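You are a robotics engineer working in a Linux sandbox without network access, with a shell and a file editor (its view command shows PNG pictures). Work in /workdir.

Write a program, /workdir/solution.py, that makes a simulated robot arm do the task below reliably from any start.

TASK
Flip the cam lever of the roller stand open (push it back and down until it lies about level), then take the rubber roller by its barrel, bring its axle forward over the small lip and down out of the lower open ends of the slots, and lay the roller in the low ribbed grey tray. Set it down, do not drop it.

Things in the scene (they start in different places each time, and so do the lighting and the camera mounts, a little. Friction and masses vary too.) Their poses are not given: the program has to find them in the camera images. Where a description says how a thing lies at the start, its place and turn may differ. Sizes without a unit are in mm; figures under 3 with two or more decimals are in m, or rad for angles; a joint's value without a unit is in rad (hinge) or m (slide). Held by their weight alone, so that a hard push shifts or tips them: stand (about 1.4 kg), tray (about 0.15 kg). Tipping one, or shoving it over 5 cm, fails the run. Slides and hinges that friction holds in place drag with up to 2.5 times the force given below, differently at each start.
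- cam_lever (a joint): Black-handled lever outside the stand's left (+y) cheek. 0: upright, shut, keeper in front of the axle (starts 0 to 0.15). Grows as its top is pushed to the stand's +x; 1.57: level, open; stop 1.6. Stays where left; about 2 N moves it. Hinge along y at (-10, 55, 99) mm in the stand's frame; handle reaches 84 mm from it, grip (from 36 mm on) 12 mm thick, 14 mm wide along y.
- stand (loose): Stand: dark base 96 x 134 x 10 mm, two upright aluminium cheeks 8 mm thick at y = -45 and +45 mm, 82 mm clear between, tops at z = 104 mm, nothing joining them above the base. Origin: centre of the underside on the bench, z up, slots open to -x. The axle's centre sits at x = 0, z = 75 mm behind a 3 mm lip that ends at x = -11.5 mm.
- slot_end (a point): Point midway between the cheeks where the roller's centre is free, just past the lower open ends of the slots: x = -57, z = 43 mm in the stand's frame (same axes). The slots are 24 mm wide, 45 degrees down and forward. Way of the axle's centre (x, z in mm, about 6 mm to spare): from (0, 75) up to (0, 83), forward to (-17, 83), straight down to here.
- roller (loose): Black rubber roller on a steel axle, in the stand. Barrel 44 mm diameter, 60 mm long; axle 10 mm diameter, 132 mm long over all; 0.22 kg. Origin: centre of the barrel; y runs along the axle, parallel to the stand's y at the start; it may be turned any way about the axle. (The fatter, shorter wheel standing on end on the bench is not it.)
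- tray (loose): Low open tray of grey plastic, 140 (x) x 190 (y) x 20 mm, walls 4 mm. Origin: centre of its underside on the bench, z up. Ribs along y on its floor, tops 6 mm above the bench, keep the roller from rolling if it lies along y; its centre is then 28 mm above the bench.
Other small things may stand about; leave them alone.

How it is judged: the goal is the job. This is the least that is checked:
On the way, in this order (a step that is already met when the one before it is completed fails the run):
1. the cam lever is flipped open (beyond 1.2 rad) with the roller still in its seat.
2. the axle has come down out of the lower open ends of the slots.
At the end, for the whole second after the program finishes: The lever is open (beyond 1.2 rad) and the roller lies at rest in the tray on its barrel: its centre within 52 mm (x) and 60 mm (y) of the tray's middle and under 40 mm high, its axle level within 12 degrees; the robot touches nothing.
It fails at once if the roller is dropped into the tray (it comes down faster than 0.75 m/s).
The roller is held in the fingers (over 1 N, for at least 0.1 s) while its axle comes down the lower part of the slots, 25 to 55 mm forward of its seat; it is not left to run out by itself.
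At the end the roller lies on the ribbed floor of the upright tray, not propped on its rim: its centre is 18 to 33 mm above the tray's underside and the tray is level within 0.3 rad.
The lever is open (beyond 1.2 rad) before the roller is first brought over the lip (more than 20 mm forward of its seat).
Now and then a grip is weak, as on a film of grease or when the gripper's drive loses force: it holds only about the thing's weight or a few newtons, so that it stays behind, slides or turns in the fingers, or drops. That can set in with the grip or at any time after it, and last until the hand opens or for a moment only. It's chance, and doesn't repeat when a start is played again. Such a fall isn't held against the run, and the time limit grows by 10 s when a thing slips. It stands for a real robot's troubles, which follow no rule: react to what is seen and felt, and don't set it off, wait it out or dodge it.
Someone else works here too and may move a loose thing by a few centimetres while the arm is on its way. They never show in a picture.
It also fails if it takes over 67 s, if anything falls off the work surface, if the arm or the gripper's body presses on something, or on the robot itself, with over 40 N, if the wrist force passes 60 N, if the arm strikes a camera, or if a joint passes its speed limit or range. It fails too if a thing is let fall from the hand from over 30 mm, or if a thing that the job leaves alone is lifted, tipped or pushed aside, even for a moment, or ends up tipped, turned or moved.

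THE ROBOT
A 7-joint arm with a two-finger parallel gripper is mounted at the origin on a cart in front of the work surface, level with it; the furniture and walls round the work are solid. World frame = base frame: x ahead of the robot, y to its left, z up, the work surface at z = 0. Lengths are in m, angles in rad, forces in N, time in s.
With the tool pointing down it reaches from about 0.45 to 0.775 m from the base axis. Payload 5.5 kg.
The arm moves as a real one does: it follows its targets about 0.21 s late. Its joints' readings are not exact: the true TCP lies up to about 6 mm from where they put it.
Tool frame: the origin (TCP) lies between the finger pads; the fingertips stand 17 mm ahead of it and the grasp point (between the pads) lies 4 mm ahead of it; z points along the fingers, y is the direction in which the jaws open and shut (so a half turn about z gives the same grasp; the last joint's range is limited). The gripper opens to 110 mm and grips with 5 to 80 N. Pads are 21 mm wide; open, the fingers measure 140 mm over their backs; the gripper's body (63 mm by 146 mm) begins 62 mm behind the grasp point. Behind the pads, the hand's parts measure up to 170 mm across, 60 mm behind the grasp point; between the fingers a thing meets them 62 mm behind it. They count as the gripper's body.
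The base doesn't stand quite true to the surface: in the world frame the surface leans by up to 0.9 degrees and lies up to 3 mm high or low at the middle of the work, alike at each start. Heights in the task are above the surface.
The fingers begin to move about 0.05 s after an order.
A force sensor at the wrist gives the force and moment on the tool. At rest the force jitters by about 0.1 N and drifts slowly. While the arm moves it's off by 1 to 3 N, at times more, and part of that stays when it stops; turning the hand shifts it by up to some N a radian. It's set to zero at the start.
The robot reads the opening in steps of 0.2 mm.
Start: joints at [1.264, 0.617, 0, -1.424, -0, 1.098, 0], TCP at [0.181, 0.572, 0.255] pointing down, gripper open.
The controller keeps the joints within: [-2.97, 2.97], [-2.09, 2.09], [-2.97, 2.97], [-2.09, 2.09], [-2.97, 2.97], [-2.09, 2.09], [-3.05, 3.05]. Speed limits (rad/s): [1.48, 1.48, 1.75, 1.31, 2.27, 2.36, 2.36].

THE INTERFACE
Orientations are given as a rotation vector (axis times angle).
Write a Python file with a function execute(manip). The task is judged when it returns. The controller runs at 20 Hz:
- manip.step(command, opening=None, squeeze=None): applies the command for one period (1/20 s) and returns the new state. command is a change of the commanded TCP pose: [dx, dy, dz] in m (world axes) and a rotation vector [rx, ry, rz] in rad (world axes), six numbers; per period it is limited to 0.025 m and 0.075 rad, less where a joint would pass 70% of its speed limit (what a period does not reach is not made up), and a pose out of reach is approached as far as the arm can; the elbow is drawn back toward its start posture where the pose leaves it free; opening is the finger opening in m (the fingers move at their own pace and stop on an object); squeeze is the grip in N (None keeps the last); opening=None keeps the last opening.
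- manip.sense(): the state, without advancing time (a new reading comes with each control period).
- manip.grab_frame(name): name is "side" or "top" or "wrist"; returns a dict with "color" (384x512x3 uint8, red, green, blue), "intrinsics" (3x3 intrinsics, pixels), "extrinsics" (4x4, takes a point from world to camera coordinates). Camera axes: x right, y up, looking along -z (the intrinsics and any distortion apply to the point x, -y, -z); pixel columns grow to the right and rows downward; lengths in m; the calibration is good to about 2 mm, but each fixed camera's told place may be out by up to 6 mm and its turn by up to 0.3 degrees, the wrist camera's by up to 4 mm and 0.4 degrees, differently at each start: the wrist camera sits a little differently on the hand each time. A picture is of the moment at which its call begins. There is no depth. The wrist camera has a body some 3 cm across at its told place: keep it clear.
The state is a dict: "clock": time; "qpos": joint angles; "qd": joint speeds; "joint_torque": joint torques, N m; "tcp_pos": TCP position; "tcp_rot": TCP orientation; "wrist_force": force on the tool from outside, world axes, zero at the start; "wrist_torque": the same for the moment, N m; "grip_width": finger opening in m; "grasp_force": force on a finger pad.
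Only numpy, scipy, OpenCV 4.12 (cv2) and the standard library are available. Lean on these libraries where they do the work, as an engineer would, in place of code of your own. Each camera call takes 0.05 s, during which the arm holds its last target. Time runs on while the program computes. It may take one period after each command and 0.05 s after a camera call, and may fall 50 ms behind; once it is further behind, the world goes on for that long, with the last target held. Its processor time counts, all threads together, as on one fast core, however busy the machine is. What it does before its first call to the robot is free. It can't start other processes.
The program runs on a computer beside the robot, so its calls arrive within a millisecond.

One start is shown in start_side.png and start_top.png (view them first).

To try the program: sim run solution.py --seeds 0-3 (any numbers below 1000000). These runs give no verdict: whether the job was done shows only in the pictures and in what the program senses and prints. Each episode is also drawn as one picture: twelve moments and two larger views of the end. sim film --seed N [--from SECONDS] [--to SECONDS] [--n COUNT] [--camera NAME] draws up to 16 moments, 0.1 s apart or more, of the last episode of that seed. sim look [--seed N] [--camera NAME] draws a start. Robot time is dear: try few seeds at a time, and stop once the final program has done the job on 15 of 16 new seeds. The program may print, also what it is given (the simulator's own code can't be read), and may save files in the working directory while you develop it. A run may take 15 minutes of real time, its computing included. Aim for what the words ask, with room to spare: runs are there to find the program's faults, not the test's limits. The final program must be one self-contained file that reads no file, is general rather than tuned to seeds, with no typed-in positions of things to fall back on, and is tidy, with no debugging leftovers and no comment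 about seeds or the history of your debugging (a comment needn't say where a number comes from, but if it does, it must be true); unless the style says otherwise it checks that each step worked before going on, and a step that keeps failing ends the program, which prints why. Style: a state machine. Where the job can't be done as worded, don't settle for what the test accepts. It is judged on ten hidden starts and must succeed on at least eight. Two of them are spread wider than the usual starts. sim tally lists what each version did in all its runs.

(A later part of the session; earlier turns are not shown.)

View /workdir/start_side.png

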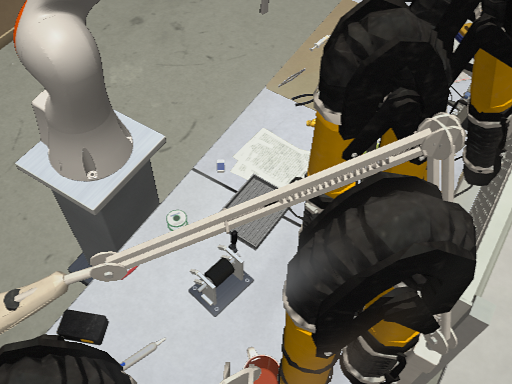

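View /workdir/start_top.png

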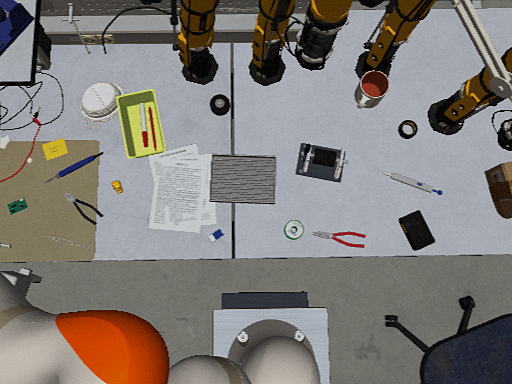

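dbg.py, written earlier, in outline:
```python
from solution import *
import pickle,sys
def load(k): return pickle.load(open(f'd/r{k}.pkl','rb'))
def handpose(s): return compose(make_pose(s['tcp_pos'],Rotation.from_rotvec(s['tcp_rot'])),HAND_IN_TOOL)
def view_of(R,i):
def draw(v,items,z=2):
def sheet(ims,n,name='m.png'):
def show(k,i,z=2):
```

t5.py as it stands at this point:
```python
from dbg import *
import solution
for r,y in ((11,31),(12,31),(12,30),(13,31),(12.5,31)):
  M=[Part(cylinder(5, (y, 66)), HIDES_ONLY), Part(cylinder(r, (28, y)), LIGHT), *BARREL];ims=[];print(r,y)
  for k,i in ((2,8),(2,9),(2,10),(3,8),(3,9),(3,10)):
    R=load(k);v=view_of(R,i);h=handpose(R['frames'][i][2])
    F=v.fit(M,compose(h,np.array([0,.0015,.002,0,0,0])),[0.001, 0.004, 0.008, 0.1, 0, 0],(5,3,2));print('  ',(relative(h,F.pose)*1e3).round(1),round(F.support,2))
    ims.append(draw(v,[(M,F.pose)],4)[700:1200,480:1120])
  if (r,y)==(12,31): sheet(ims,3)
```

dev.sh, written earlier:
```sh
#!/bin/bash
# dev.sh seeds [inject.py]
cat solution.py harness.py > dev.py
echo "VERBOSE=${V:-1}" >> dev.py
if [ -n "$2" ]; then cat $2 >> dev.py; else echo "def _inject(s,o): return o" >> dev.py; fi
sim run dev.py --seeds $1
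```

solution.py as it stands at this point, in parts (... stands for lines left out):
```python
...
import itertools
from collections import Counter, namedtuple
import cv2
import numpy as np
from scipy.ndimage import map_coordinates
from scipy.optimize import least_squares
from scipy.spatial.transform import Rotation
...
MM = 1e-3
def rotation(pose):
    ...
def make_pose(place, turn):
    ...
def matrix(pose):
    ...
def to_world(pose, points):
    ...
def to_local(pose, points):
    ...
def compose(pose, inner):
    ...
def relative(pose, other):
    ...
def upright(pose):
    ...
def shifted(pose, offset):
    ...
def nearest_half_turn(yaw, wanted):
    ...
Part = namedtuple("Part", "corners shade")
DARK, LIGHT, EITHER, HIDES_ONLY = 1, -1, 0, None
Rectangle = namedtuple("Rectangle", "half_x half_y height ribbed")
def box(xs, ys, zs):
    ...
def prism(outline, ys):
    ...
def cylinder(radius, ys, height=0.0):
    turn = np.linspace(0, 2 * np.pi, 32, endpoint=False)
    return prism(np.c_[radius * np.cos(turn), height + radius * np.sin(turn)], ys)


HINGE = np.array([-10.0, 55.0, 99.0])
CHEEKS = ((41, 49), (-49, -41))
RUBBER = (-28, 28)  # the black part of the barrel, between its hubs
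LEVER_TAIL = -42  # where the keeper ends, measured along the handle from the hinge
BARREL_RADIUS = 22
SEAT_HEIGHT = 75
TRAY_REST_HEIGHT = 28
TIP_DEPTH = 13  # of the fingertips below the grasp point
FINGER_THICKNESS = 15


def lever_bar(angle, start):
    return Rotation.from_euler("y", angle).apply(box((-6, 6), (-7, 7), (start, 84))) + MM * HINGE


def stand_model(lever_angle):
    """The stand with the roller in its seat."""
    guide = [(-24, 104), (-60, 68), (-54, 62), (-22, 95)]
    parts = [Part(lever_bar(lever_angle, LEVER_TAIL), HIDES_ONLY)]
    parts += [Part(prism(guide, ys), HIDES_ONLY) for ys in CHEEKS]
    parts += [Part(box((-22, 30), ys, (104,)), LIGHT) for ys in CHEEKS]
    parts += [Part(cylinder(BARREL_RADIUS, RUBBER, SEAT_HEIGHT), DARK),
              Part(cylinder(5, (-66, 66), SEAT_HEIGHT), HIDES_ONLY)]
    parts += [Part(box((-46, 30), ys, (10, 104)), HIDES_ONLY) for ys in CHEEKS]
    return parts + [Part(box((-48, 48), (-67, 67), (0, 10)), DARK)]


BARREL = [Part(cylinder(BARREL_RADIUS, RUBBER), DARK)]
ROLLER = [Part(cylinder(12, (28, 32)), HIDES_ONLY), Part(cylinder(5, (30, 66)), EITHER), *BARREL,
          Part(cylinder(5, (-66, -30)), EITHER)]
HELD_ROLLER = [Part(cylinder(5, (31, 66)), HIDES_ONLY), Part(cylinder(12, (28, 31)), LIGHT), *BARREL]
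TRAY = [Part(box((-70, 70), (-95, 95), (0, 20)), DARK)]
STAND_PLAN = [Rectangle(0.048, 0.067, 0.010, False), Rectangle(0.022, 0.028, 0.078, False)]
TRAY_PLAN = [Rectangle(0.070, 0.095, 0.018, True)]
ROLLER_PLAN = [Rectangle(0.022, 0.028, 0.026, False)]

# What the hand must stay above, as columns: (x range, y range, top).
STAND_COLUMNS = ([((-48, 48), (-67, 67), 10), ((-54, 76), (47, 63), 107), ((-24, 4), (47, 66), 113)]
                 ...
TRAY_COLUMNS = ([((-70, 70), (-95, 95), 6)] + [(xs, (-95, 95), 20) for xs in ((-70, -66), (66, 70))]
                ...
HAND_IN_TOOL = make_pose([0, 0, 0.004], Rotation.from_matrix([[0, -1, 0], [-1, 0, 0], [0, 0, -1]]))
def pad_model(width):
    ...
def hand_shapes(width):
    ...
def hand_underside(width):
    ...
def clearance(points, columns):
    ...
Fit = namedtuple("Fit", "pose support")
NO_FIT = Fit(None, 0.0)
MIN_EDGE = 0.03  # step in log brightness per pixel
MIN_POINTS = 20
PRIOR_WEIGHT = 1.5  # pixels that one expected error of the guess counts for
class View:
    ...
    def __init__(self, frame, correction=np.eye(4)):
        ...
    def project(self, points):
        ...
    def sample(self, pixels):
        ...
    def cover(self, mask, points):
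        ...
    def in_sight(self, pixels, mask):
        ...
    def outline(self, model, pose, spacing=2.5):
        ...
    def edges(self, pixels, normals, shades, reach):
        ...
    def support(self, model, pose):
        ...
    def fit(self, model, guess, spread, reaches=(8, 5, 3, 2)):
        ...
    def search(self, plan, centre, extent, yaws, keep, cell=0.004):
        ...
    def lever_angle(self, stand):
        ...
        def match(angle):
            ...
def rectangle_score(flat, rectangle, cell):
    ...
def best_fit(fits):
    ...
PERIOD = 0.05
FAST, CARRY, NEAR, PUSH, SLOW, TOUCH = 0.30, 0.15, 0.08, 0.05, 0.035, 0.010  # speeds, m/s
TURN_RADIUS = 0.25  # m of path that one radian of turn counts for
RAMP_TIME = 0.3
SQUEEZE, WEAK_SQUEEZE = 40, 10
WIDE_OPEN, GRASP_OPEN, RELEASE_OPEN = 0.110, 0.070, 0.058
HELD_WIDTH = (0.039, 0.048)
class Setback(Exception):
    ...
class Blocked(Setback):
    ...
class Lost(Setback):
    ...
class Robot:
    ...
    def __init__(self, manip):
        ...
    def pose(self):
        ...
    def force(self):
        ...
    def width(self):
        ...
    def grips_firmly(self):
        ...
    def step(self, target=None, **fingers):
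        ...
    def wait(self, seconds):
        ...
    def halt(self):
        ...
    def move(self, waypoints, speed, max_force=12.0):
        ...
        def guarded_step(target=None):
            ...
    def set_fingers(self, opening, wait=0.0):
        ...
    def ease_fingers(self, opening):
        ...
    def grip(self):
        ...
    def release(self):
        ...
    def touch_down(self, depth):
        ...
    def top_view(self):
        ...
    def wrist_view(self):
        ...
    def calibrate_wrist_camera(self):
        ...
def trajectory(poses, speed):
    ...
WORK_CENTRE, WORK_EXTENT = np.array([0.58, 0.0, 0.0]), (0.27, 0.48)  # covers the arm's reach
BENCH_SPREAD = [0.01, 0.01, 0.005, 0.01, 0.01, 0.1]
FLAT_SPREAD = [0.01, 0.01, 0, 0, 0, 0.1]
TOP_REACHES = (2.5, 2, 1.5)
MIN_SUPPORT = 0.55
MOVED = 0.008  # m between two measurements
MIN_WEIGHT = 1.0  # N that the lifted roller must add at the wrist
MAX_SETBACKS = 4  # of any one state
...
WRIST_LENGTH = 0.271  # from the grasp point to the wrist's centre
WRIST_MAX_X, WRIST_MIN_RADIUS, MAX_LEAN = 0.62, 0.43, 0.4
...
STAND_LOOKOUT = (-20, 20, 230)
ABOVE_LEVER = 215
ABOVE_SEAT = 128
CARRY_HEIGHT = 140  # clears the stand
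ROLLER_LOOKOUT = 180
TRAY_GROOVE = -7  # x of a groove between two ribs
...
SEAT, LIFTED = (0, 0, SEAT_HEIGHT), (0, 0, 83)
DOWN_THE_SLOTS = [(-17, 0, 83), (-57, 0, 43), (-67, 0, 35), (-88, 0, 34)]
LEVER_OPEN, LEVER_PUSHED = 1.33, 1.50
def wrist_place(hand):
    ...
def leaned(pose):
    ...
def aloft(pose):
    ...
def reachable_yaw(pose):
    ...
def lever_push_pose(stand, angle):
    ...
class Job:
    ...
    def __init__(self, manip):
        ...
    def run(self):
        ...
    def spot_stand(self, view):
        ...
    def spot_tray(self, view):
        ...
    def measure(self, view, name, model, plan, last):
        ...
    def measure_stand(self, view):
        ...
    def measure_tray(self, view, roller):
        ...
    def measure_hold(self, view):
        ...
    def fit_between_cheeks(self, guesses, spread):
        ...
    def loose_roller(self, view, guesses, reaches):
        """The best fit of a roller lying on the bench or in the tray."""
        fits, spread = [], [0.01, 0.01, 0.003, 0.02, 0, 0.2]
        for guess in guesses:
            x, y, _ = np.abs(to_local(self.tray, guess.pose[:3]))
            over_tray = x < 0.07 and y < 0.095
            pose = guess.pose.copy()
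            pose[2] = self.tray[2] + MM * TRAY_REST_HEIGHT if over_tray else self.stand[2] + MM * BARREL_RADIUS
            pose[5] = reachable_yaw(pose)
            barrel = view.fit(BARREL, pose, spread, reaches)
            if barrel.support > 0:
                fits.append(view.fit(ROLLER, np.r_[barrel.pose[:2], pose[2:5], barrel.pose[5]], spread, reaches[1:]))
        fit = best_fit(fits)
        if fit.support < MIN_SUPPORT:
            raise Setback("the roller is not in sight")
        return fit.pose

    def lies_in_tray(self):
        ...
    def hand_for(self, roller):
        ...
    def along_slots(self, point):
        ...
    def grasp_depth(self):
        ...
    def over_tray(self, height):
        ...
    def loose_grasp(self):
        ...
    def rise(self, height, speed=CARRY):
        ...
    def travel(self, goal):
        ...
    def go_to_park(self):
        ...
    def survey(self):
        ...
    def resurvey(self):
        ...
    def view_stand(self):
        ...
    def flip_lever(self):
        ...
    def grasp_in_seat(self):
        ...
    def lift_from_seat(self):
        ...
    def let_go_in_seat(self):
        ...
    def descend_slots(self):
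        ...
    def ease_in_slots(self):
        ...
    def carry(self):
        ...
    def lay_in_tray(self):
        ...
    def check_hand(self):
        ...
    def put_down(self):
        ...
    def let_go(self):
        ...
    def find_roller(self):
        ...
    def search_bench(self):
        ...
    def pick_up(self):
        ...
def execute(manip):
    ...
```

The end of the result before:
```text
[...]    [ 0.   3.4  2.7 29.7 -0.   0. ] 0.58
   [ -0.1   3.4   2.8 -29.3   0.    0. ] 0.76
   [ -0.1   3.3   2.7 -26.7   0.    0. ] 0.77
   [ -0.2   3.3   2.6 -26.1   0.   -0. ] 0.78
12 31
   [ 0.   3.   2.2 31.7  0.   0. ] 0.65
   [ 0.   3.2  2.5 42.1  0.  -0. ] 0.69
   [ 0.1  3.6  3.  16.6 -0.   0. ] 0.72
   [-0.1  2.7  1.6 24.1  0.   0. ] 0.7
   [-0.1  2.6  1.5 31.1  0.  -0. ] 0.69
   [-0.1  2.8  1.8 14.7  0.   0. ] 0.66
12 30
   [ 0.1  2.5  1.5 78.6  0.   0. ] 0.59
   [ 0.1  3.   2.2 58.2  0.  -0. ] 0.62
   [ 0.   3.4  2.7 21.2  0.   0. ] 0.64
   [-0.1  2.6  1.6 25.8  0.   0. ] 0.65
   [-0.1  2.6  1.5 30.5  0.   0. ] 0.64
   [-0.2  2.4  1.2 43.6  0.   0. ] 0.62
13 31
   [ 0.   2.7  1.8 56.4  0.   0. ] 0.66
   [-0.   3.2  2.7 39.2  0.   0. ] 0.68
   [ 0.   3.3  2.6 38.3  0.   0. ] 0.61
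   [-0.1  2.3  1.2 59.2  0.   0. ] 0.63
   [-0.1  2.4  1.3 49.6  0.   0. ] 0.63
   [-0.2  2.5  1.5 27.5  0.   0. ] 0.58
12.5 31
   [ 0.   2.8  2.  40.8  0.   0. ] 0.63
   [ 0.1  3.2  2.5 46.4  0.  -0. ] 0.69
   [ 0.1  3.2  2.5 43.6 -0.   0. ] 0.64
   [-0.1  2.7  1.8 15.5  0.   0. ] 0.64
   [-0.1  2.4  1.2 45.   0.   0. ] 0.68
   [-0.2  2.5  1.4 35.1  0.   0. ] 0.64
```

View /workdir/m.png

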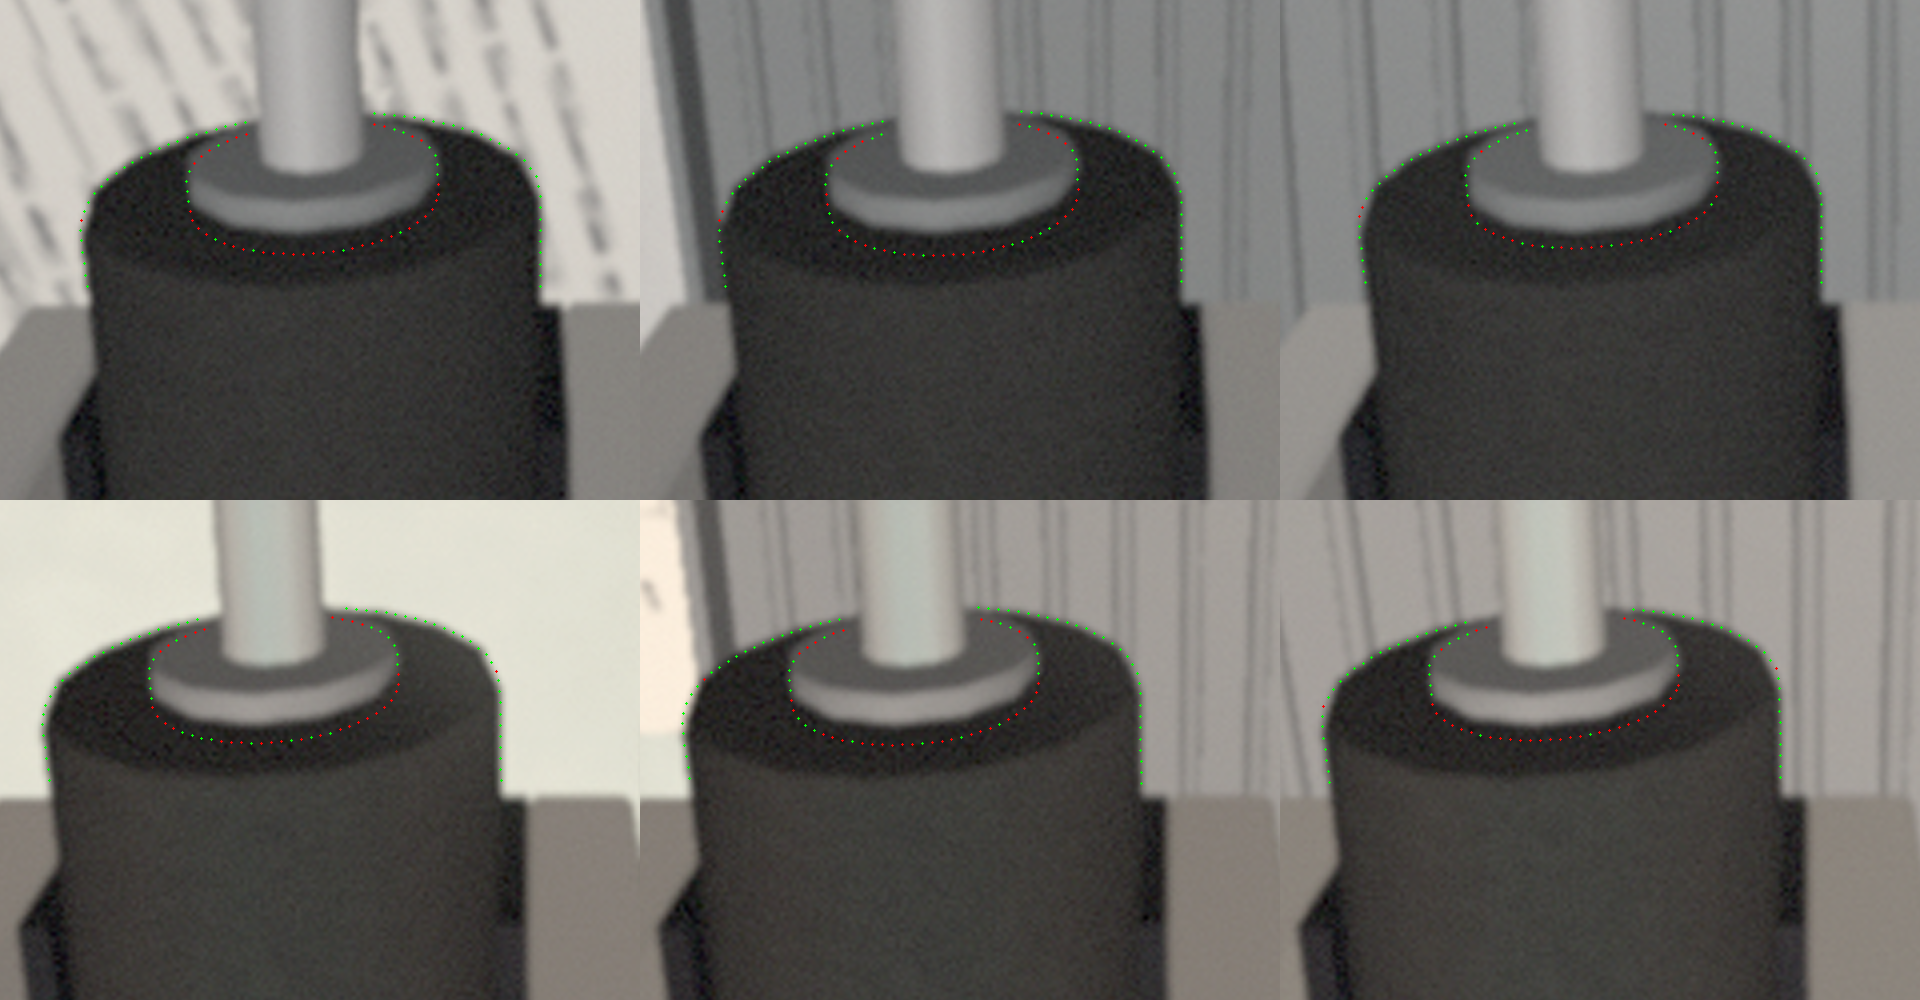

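```bash
cd /workdir; cat > t5.py <<'E'
from dbg import *
for r,y,ch in ((12,33,20),(12,32,20),(12,33,19),(12,33,20.5),(12,33,21)):
  B=np.vstack([cylinder(22,(-8-ch,8+ch)),cylinder(ch,(-30,30))])
  M=[Part(cylinder(5, (y, 66)), HIDES_ONLY), Part(cylinder(r, (30, y)), LIGHT), Part(B,DARK)];print(r,y,ch)
  for k,i in ((2,8),(2,9),(2,10),(3,8),(3,9),(3,10)):
    R=load(k);v=view_of(R,i);h=handpose(R['frames'][i][2])
    F=v.fit(M,compose(h,np.array([0,.0005,.002,0,0,0])),[0.001, 0.004, 0.008, 0.1, 0, 0],(5,3,2));print('  ',(relative(h,F.pose)*1e3).round(1),round(F.support,2))
E
python3 t5.py
python3 - <<'E'
s=open('solution.py').read()
def rep(a,b):
    global s
    assert s.count(a)==1,(s.count(a),a)
    s=s.replace(a,b)
rep("RUBBER = (-28, 28)  # the black part of the barrel, between its hubs\n","")
rep('''def lever_bar''','''def barrel(height=0.0):
    """The barrel with its chamfered ends."""
    return np.vstack([cylinder(BARREL_RADIUS, (-28, 28), height), cylinder(BARREL_RADIUS - 2, (-30, 30), height)])


def lever_bar''')
rep("cylinder(BARREL_RADIUS, RUBBER, SEAT_HEIGHT)","barrel(SEAT_HEIGHT)")
rep("cylinder(BARREL_RADIUS, RUBBER)","barrel()")
rep("[Part(cylinder(12, (28, 32)), HIDES_ONLY), Part(cylinder(5, (30, 66)), EITHER)","[Part(HUB, HIDES_ONLY), Part(cylinder(5, (33, 66)), EITHER)")
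rep("[Part(cylinder(5, (31, 66)), HIDES_ONLY), Part(cylinder(12, (28, 31)), LIGHT)","[Part(cylinder(5, (33, 66)), HIDES_ONLY), Part(HUB, LIGHT)")
rep("BARREL = [","HUB = cylinder(12, (30, 33))\nBARREL = [")
rep('''            barrel = view.fit(BARREL, pose, spread, reaches)
            if barrel.support > 0:
                fits.append(view.fit(ROLLER, np.r_[barrel.pose[:2], pose[2:5], barrel.pose[5]], spread, reaches[1:]))''','''            rough = view.fit(BARREL, pose, spread, reaches)
            if rough.support > 0:
                fits.append(view.fit(ROLLER, np.r_[rough.pose[:2], pose[2:5], rough.pose[5]], spread, reaches[1:]))''')
open('solution.py','w').write(s)
E
for s in 47 9 36; do ./dev.sh $s; done
```

```text
12 33 20
   [  0.1   2.7   3.5 -16.    0.    0. ] 0.85
   [  0.1   2.8   3.6 -14.1   0.    0. ] 0.8
   [  0.1   2.9   3.7 -13.4   0.    0. ] 0.87
   [ -0.1   2.2   2.7 -15.    0.    0. ] 0.82
   [ -0.1   2.1   2.5 -12.3   0.    0. ] 0.83
   [ -0.1   2.1   2.5 -12.9   0.   -0. ] 0.85
12 32 20
   [  0.1   2.7   3.5 -18.1   0.    0. ] 0.94
   [  0.1   3.    3.9 -11.1   0.    0. ] 0.96
   [  0.1   3.    3.9 -11.5  -0.   -0. ] 0.96
   [ -0.1   2.2   2.7 -15.9   0.    0. ] 0.92
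   [ -0.1   2.2   2.6 -14.8   0.    0. ] 0.93
   [ -0.1   2.2   2.6 -13.1   0.   -0. ] 0.96
12 33 19
   [0.1 3.  3.  7.1 0.  0. ] 0.74
   [ 0.2  3.3  3.3 13.3  0.  -0. ] 0.73
   [ 0.1  3.4  3.3 15.2 -0.   0. ] 0.73
   [-0.   2.6  2.3  6.8  0.   0. ] 0.74
   [-0.1  2.4  2.1  6.7  0.   0. ] 0.74
   [-0.1  2.5  2.3  6.4  0.   0. ] 0.74
12 33 20.5
   [  0.    2.4   3.5 -27.    0.   -0. ] 0.86
   [  0.1   2.6   3.8 -23.9   0.    0. ] 0.86
   [  0.1   2.7   3.8 -24.   -0.    0. ] 0.91
   [ -0.1   2.    2.8 -25.1   0.    0. ] 0.86
   [ -0.1   2.    2.6 -21.7   0.    0. ] 0.88
   [ -0.2   1.9   2.5 -21.4   0.   -0. ] 0.89
12 33 21
   [  0.    2.2   3.6 -35.7   0.   -0. ] 0.87
   [  0.    2.4   3.7 -31.6   0.    0. ] 0.91
   [ -0.    2.3   3.6 -31.8  -0.    0. ] 0.96
   [ -0.2   1.7   2.6 -32.3   0.    0. ] 0.87
   [ -0.2   1.7   2.7 -31.7   0.    0. ] 0.9
   [ -0.2   1.7   2.6 -30.9   0.   -0. ] 0.89
seed 47: ran (44.95 s, 0.45 s of it while the program computed)
  peaks (forces smoothed over 0.04 s; joint_speed as a share of its limit): {'wrist_N': 16.58, 'joint_speed': 0.36}
  printed:
      0.0 s  survey
      0.0 s  view_stand
               . measure f2 [ 0.5178  0.1551 -0.0009 -0.0125 -0.0285 -0.2804] [0.85, 0.86, 0.29, 0.18, 0.38] F [ 0.1  0.2 -0.2] w 110.1 g 0
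               . lever 0.04
      3.0 s  flip_lever
               . measure f3 [ 0.5185  0.1532 -0.0047 -0.0068 -0.0303 -0.2759] [0.9, 0.54, 0.88, 0.37, 0.13] F [ 0.   0.3 -0.1] w 110.1 g 0
      7.9 s  view_stand
               . measure f4 [ 0.5181  0.1552 -0.0014 -0.006  -0.0294 -0.2841] [0.84, 0.84, 0.41, 0.19, 0.4] F [ 0.3  0.  -0.3] w 110.1 g 0
               . lever 1.6
      9.9 s  grasp_in_seat
               . measure f5 [ 0.5183  0.1558 -0.001  -0.0052 -0.0323 -0.2818] [0.92] F [ 0.1  0.2 -0.2] w 70.0 g 0
               . lever 1.56
     13.5 s  lift_from_seat
               . fit_between_cheeks f6 [-0.2, 1.0, -5.0, 0.0, 0.0, 0.0] [0.88] F [ 0.  -0.1 -0. ] w 43.4 g 40
               . fit_between_cheeks f7 [-0.2, 1.0, -4.4, 0.0, 0.0, 0.0] [0.85, 0.87] F [ 0.3 -0.  -2.6] w 43.4 g 40
     14.3 s  descend_slots
               . measure_hold f8 (0.3, [-0.4, 1.4, -4.7, -11.0, 0.0, 0.0]) [0.85] F [ 0.3  0.1 -2.6] w 43.4 g 40
     18.1 s  carry
     23.7 s  lay_in_tray
               . measure_hold f9 (0.1, [-0.1, 1.9, -3.6, -14.6, 0.0, 0.0]) [0.83] F [ 0.2 -0.  -2.7] w 43.4 g 40
               . measure f9 [ 0.7056 -0.0856 -0.0137 -0.001   0.      0.1782] [0.97] F [ 0.2 -0.  -2.7] w 43.4 g 40
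               . measure_hold f10 (0.2, [-0.2, 2.0, -3.0, -19.8, 0.0, 0.0]) [0.84] F [ 0.5  0.3 -2.3] w 43.4 g 40
               . measure f10 [ 0.7059 -0.0888 -0.0132 -0.0047  0.0002  0.1767] [1.0] F [ 0.5  0.3 -2.3] w 43.4 g 40
               . measure_hold f11 (0.2, [-0.2, 2.0, -3.2, -17.7, 0.0, 0.0]) [0.84] F [ 0.4  0.1 -2.6] w 43.4 g 40
               . measure f11 [ 0.7051 -0.0888 -0.0096 -0.0044  0.0004  0.1775] [1.0] F [ 0.4  0.1 -2.6] w 43.4 g 40
             did not work: the hand met 16 N
     27.1 s  check_hand
               . measure_hold f12 (0.6, [-0.2, 1.7, -3.8, -24.3, 0.0, 0.0]) [0.85] F [-0.1 -0.   4.2] w 43.4 g 40
     27.1 s  carry
     30.0 s  lay_in_tray
               . measure_hold f13 (0.2, [-0.0, 1.9, -3.2, -17.4, 0.0, -0.0]) [0.84] F [ 0.3  0.3 -2.4] w 43.4 g 40
               . measure f13 [ 0.7067 -0.0888 -0.0133 -0.0039  0.0005  0.1789] [0.99] F [ 0.3  0.3 -2.4] w 43.4 g 40
               . measure_hold f14 (0.2, [-0.2, 1.8, -3.4, -14.2, -0.0, 0.0]) [0.83] F [ 0.2  0.4 -2.9] w 43.4 g 40
               . measure f14 [ 0.7058 -0.0891 -0.0095 -0.0046  0.0001  0.1788] [1.0] F [ 0.2  0.4 -2.9] w 43.4 g 40
             did not work: the hand met 14 N
     32.6 s  check_hand
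               . measure_hold f15 (0.3, [-0.2, 1.7, -3.8, -23.8, 0.0, 0.0]) [0.84] F [-0.6  0.4  4.5] w 43.4 g 40
     32.6 s  carry
     35.5 s  lay_in_tray
               . measure_hold f16 (0.3, [-0.3, 1.7, -4.1, -14.0, 0.0, 0.0]) [0.85] F [ 0.3  0.5 -2.5] w 43.4 g 40
               . measure f16 [ 0.7073 -0.0889 -0.0132 -0.0046  0.      0.1798] [0.99] F [ 0.3  0.5 -2.5] w 43.4 g 40
               . measure_hold f17 (0.0, [-0.2, 1.8, -3.5, -15.1, 0.0, -0.0]) [0.84] F [ 0.6  0.5 -2.7] w 43.4 g 40
               . measure f17 [ 0.7063 -0.0893 -0.0095 -0.005   0.0002  0.1801] [1.0] F [ 0.6  0.5 -2.7] w 43.4 g 40
             did not work: the hand met 13 N
     38.0 s  check_hand
               . measure_hold f18 (0.6, [-0.3, 1.7, -4.1, -20.5, 0.0, -0.0]) [0.85] F [-0.7 -0.1  3.4] w 43.4 g 40
     38.0 s  carry
     41.0 s  lay_in_tray
               . measure_hold f19 (0.2, [-0.3, 1.6, -4.1, -13.7, 0.0, -0.0]) [0.84] F [ 0.3  0.2 -2.5] w 43.4 g 40
               . measure f19 [ 0.7077 -0.0891 -0.0131 -0.0046 -0.0002  0.1811] [0.99] F [ 0.3  0.2 -2.5] w 43.4 g 40
               . measure_hold f20 (0.0, [-0.2, 1.8, -3.7, -13.8, 0.0, 0.0]) [0.83] F [ 0.2  0.3 -2.5] w 43.4 g 40
               . measure f20 [ 0.7068 -0.0894 -0.0095 -0.005   0.0003  0.1814] [1.0] F [ 0.2  0.3 -2.5] w 43.4 g 40
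             did not work: the hand met 13 N
    Giving up: lay_in_tray keeps failing (the hand met 13 N).
    cam [-1.   1.  -1.8] lever 1.56 final None
    rec 4
seed 47 drawn, picture: /workdir/pics/film_8_47.png
1 run
seed 9: stopped at 77.00 s: out of time (77.0 s, 1.12 s of it while the program computed)
  peaks (forces smoothed over 0.04 s; joint_speed as a share of its limit): {'wrist_N': 18.49, 'joint_speed': 0.39}
  printed:
      0.0 s  survey
      0.0 s  view_stand
               . measure f2 [ 0.6639 -0.0717  0.0003 -0.0027 -0.0193  0.1936] [0.84, 0.84, 0.18, 0.21, 0.13] F [-0.   0.2 -0.2] w 110.1 g 0
               . lever 0.08
      4.0 s  flip_lever
               . measure f3 [ 0.6658 -0.0742 -0.005  -0.0009 -0.0168  0.1932] [0.87, 0.42, 0.87, 0.32, 0.31] F [ 0.1 -0.1 -0.1] w 110.1 g 0
      8.7 s  view_stand
               . measure f4 [ 0.6641 -0.0721 -0.0005 -0.0017 -0.0173  0.1895] [0.85, 0.85, 0.41, 0.37, 0.14] F [-0.   0.  -0.2] w 110.1 g 0
               . lever 1.56
     10.7 s  grasp_in_seat
               . measure f5 [ 0.6639 -0.0723  0.0009 -0.0039 -0.0148  0.1892] [0.82, 0.82, 0.51, 0.49, 0.31] F [ 0.1  0.  -0.1] w 70.0 g 0
               . lever 1.48
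             did not work: the grip is weak or has missed
     14.5 s  let_go_in_seat
     16.6 s  grasp_in_seat
               . measure f6 [ 0.6642 -0.0723 -0.0003 -0.0018 -0.0194  0.1892] [0.83, 0.79, 0.48, 0.45, 0.26] F [-0.2 -0.2 -0.1] w 70.0 g 0
               . lever 1.56
     19.4 s  lift_from_seat
               . fit_between_cheeks f7 [-0.2, -1.2, 2.0, 0.0, 0.0, 0.0] [0.9] F [-0.4 -0.3  0.7] w 43.4 g 40
               . fit_between_cheeks f8 [-0.3, -1.2, 1.7, 0.0, 0.0, 0.0] [0.67, 0.24] F [-0.1  0.  -3.3] w 43.4 g 40
     20.4 s  descend_slots
               . measure_hold f9 (1.2, [-0.4, -0.6, 0.9, 2.9, 0.0, -0.0]) [0.83] F [-0.1 -0.1 -3.2] w 43.4 g 40
     24.0 s  carry
     28.4 s  lay_in_tray
               . measure_hold f10 (0.1, [-0.4, -0.6, 1.0, -0.2, 0.0, -0.0]) [0.8] F [-0.2 -0.1 -2.9] w 43.4 g 40
               . measure f10 [ 0.6013  0.1336 -0.0102  0.0026 -0.0921  0.2051] [0.98] F [-0.2 -0.1 -2.9] w 43.4 g 40
               . measure_hold f11 (0.0, [-0.3, -0.4, 1.4, 0.8, 0.0, -0.0]) [0.83] F [-0.3 -0.4 -3. ] w 43.4 g 40
               . measure f11 [ 0.6014  0.1334 -0.0086  0.0044 -0.0003  0.2064] [0.99] F [-0.3 -0.4 -3. ] w 43.4 g 40
     31.5 s  let_go
     32.1 s  find_roller
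               . loose_roller f12 [0.5949 0.133  0.028  0.0006 0.     0.1746] [0.45, 0.11, 0.0, 0.96, 0.92, 0.0] F [-0.3 -0.  -0.2] w 109.5 g 0
               . measure f12 [ 0.6005  0.133  -0.01   -0.0728  0.0019  0.1993] [0.86, 0.86, 0.56, 0.17, 0.18] F [-0.3 -0.  -0.2] w 109.5 g 0
     34.2 s  pick_up
               . loose_grasp f12 [ 0.      0.      0.     -0.0006  0.      0.    ] [] F [-0.3 -0.  -0.2] w 109.5 g 0
               . measure_hold f13 (2.2, [-1.2, -1.2, -2.2, 7.0, 0.0, -0.0]) [0.71, 0.43, 0.72, 0.72, 0.39, 0.46, 0.7] F [-0.   0.  -3.2] w 43.4 g 40
     39.4 s  carry
     42.0 s  lay_in_tray
               . measure_hold f14 (0.1, [-1.2, -1.2, -2.3, 9.7, 0.0, -0.0]) [0.7, 0.47, 0.71, 0.69, 0.21, 0.47, 0.67] F [-0.3  0.1 -3.3] w 43.4 g 40
               . measure f14 [ 0.6012  0.1336 -0.0099  0.0012 -0.0895  0.2042] [0.98] F [-0.3  0.1 -3.3] w 43.4 g 40
               . measure_hold f15 (0.1, [-1.2, -1.2, -2.1, 6.8, 0.0, -0.0]) [0.71, 0.45, 0.71, 0.7, 0.42, 0.47, 0.67] F [ 0.2  0.  -3.4] w 43.4 g 40
               . measure f15 [ 0.6013  0.1333 -0.0087  0.0033 -0.0001  0.206 ] [0.98] F [ 0.2  0.  -3.4] w 43.4 g 40
     45.0 s  let_go
     45.6 s  find_roller
               . loose_roller f16 [ 0.5947  0.1329  0.028  -0.0006  0.      0.241 ] [0.42, 0.12, 0.0, 0.96, 0.87, 0.0] F [-0.1  0.1 -0.2] w 109.5 g 0
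               . measure f16 [ 0.6005  0.1323 -0.0105 -0.0669  0.0084  0.1967] [0.82, 0.82, 0.57, 0.16, 0.59] F [-0.1  0.1 -0.2] w 109.5 g 0
     47.7 s  pick_up
               . loose_grasp f16 [ 0.      0.      0.      0.0006 -0.     -0.    ] [] F [-0.1  0.1 -0.2] w 109.5 g 0
               . measure_hold f17 (13.3, [-0.4, -1.1, -13.3, 0.5, 0.0, 0.0]) [0.42, 0.86, 0.42, 0.39, 0.55, 0.87, 0.86] F [-0.3  0.  -1.4] w 43.8 g 10
             did not work: the roller has stayed behind
     52.9 s  put_down
     53.6 s  let_go
     54.2 s  find_roller
               . loose_roller f18 [ 0.5946  0.1327  0.0279 -0.0006  0.      0.2476] [0.44, 0.1, 0.0, 0.96, 0.84, 0.0] F [-0.2 -0.1 -0.3] w 109.5 g 0
               . measure f18 [ 0.6007  0.1327 -0.0107 -0.0701  0.0072  0.1974] [0.82, 0.82, 0.56, 0.17, 0.16] F [-0.2 -0.1 -0.3] w 109.5 g 0
     56.2 s  pick_up
               . loose_grasp f18 [ 0.      0.      0.      0.0006  0.     -0.    ] [] F [-0.2 -0.1 -0.3] w 109.5 g 0
               . measure_hold f19 (1.8, [-0.2, -1.0, -1.8, 5.8, 0.0, -0.0]) [0.8] F [-0.1 -0.1 -3.5] w 43.4 g 40
     61.4 s  carry
     64.2 s  lay_in_tray
               . measure_hold f20 (0.1, [-0.0, -0.7, -1.1, 3.3, 0.0, -0.0]) [0.8] F [-0.3 -0.  -3.1] w 43.4 g 40
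               . measure f20 [ 0.6013  0.1336 -0.0099  0.0016 -0.0936  0.2043] [0.98] F [-0.3 -0.  -3.1] w 43.4 g 40
               . measure_hold f21 (0.5, [-0.2, -0.9, -1.7, 6.6, 0.0, -0.0]) [0.81] F [-0.4 -0.  -3.3] w 43.4 g 40
               . measure f21 [ 0.6013  0.1334 -0.0086  0.0019  0.0004  0.2052] [0.98] F [-0.4 -0.  -3.3] w 43.4 g 40
     67.2 s  let_go
     67.8 s  find_roller
               . loose_roller f22 [ 0.5948  0.1332  0.0283 -0.0004  0.      0.1706] [0.45, 0.1, 0.96, 0.96, 0.0, 0.0] F [-0.4 -0.1 -0.5] w 109.5 g 0
               . measure f22 [ 0.6005  0.1322 -0.0105 -0.0648  0.0107  0.196 ] [0.8, 0.8, 0.57, 0.15, 0.17] F [-0.4 -0.1 -0.5] w 109.5 g 0
     69.9 s  pick_up
               . loose_grasp f22 [ 0.      0.      0.      0.0004  0.     -0.    ] [] F [-0.4 -0.1 -0.5] w 109.5 g 0
               . measure_hold f23 (2.4, [-1.1, -1.1, -2.4, 8.7, 0.0, 0.0]) [0.75] F [-0.4 -0.1 -3.1] w 43.4 g 40
     75.1 s  carry
    cam [ 1.2 -0.3  2.2] lever 1.56 final [-0.0059 -0.0004  0.0388  0.0647 -0.009  -0.026 ]
    rec 5
seed 9 drawn, picture: /workdir/pics/film_9_9.png
1 run
seed 36: stopped at 67.00 s: out of time (67.0 s, 0.74 s of it while the program computed)
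  peaks (forces smoothed over 0.04 s; joint_speed as a share of its limit): {'wrist_N': 26.0, 'joint_speed': 0.38}
  printed:
      0.0 s  survey
      0.0 s  view_stand
               . measure f2 [ 0.465   0.1228 -0.001  -0.0024 -0.0197 -0.073 ] [0.77, 0.77, 0.32, 0.45, 0.19] F [ 0.2 -0.  -0.2] w 110.1 g 0
               . lever 0.04
      3.1 s  flip_lever
               . measure f3 [ 0.4656  0.1208 -0.0052  0.0021 -0.025  -0.0708] [0.88, 0.38, 0.41, 0.7, 0.15] F [ 0.1  0.  -0.3] w 110.1 g 0
      7.8 s  view_stand
               . measure f4 [ 0.467   0.1232 -0.0012  0.0003 -0.0169 -0.1231] [0.79, 0.78, 0.27, 0.52, 0.37] F [-0.2  0.  -0.1] w 110.1 g 0
               . lever 1.56
      9.8 s  grasp_in_seat
               . measure f5 [ 0.468   0.1224 -0.0013  0.0013 -0.0234 -0.1227] [0.82, 0.54, 0.82, 0.27, 0.21] F [-0.3 -0.  -0.2] w 70.0 g 0
               . lever 1.6
     13.6 s  lift_from_seat
               . fit_between_cheeks f6 [-0.0, -2.0, 2.0, 0.0, 0.0, 0.0] [0.72] F [-0.  -0.2  0.2] w 43.4 g 40
               . fit_between_cheeks f7 [-0.0, -2.0, 3.2, 0.0, 0.0, 0.0] [0.62, 0.43] F [ 0.  -0.  -1.7] w 43.4 g 40
     14.4 s  descend_slots
               . measure_hold f8 (0.1, [-0.1, -1.0, 3.4, -4.1, 0.0, 0.0]) [0.88] F [ 4.  -0.9  2.3] w 43.4 g 40
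     18.6 s  carry
     24.1 s  lay_in_tray
               . measure_hold f9 (0.0, [0.1, -0.6, 4.0, -4.2, 0.0, 0.0]) [0.84] F [-0.2  0.2 -1.9] w 43.4 g 40
               . measure f9 [ 0.4768 -0.2548 -0.0054 -0.0001  0.0004  0.1798] [0.99] F [-0.2  0.2 -1.9] w 43.4 g 40
               . measure_hold f10 (0.2, [-0.0, -0.7, 3.8, -3.3, 0.0, 0.0]) [0.83] F [ 0.1  0.3 -1.8] w 43.4 g 40
               . measure f10 [ 0.4785 -0.2548 -0.0086  0.0001  0.0009  0.1803] [1.0] F [ 0.1  0.3 -1.8] w 43.4 g 40
             did not work: the hand met 14 N
     26.9 s  check_hand
               . measure_hold f11 (0.4, [-0.0, -0.9, 3.4, -8.0, 0.0, -0.0]) [0.82] F [-0.   0.7  4.4] w 43.4 g 40
     26.9 s  carry
     29.8 s  lay_in_tray
               . measure_hold f12 (0.2, [-0.0, -0.8, 3.6, -2.0, 0.0, -0.0]) [0.83] F [ 0.1  0.4 -1.3] w 43.4 g 40
               . measure f12 [ 0.4783 -0.254  -0.0123  0.0016 -0.0007  0.1827] [0.98] F [ 0.1  0.4 -1.3] w 43.4 g 40
               . measure_hold f13 (0.1, [-0.0, -0.9, 3.4, -4.3, 0.0, -0.0]) [0.83] F [ 0.1  0.3 -1.5] w 43.4 g 40
               . measure f13 [ 0.4785 -0.2548 -0.0082  0.0003  0.0001  0.1812] [0.99] F [ 0.1  0.3 -1.5] w 43.4 g 40
     32.6 s  let_go
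     33.2 s  find_roller
               . loose_roller f14 [ 0.4721 -0.2559  0.0254 -0.0015  0.      0.1983] [0.0, 0.87, 0.85, 0.19, 0.15, 0.0] F [-0.   0.3 -0.2] w 109.5 g 0
               . measure f14 [ 0.4777 -0.2551 -0.0099 -0.074   0.0026  0.1736] [0.87, 0.87, 0.56, 0.58, 0.37] F [-0.   0.3 -0.2] w 109.5 g 0
     35.3 s  pick_up
               . loose_grasp f14 [ 0.      0.      0.      0.0015  0.     -0.    ] [] F [-0.   0.3 -0.2] w 109.5 g 0
               . measure_hold f15 (0.4, [0.3, -0.2, 2.5, -14.1, 0.0, -0.0]) [0.8] F [-0.1  0.3 -1.7] w 43.4 g 40
     40.5 s  carry
     43.2 s  lay_in_tray
               . measure_hold f16 (0.2, [0.3, -0.2, 2.3, -7.9, 0.0, -0.0]) [0.82] F [-0.1  0.3 -1.6] w 43.4 g 40
               . measure f16 [ 0.4788 -0.2578 -0.0122  0.0011 -0.      0.1816] [1.0] F [-0.1  0.3 -1.6] w 43.4 g 40
               . measure_hold f17 (0.3, [0.2, -0.3, 2.0, -7.6, 0.0, -0.0]) [0.8] F [-0.   0.1 -1.8] w 43.4 g 40
               . measure f17 [ 0.4789 -0.2587 -0.0083 -0.0003  0.001   0.1809] [1.0] F [-0.   0.1 -1.8] w 43.4 g 40
     46.1 s  let_go
     46.7 s  find_roller
               . loose_roller f18 [ 0.4728 -0.2596  0.0257  0.004   0.      0.1586] [0.0, 0.94, 0.9, 0.0, 0.28, 0.25] F [-0.1  0.4 -0.2] w 109.5 g 0
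               . measure f18 [ 0.4789 -0.2577 -0.0131 -0.0391 -0.0044  0.1856] [0.91] F [-0.1  0.4 -0.2] w 109.5 g 0
     48.8 s  pick_up
               . loose_grasp f18 [ 0.     0.     0.    -0.004  0.     0.   ] [] F [-0.1  0.4 -0.2] w 109.5 g 0
               . measure_hold f19 (0.1, [-0.6, -0.5, 1.4, -2.5, 0.0, -0.0]) [0.81] F [-0.4  0.2 -1.7] w 43.4 g 40
     53.9 s  carry
     56.6 s  lay_in_tray
               . measure_hold f20 (0.1, [-0.4, -0.1, 2.4, -6.7, 0.0, -0.0]) [0.82] F [ 0.1  0.3 -1.5] w 43.4 g 40
               . measure f20 [ 0.4787 -0.258  -0.0121  0.0004 -0.0001  0.1818] [1.0] F [ 0.1  0.3 -1.5] w 43.4 g 40
               . measure_hold f21 (1.1, [-0.6, -0.4, 1.3, -1.4, 0.0, 0.0]) [0.84] F [ 0.1  0.1 -1.5] w 43.4 g 40
               . measure f21 [ 0.4788 -0.2587 -0.0083 -0.0001  0.0009  0.1811] [1.0] F [ 0.1  0.1 -1.5] w 43.4 g 40
     59.6 s  let_go
     60.2 s  find_roller
               . loose_roller f22 [ 0.4725 -0.2594  0.026  -0.0008  0.      0.2094] [0.0, 0.94, 0.91, 0.0, 0.0] F [-0.1  0.2 -0. ] w 109.5 g 0
               . measure f22 [ 0.4786 -0.2578 -0.0132 -0.0357 -0.0003  0.1797] [0.9, 0.9, 0.54, 0.6, 0.33] F [-0.1  0.2 -0. ] w 109.5 g 0
     62.3 s  pick_up
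               . loose_grasp f22 [ 0.      0.      0.      0.0008 -0.     -0.    ] [] F [-0.1  0.2 -0. ] w 109.5 g 0
    cam [ 1.  -0.  -0.7] lever 1.6 final [-0.0063 -0.0018  0.0392  0.035  -0.0008  0.0297]
    rec 6
seed 36 drawn, picture: /workdir/pics/film_10_36.png
1 run
```

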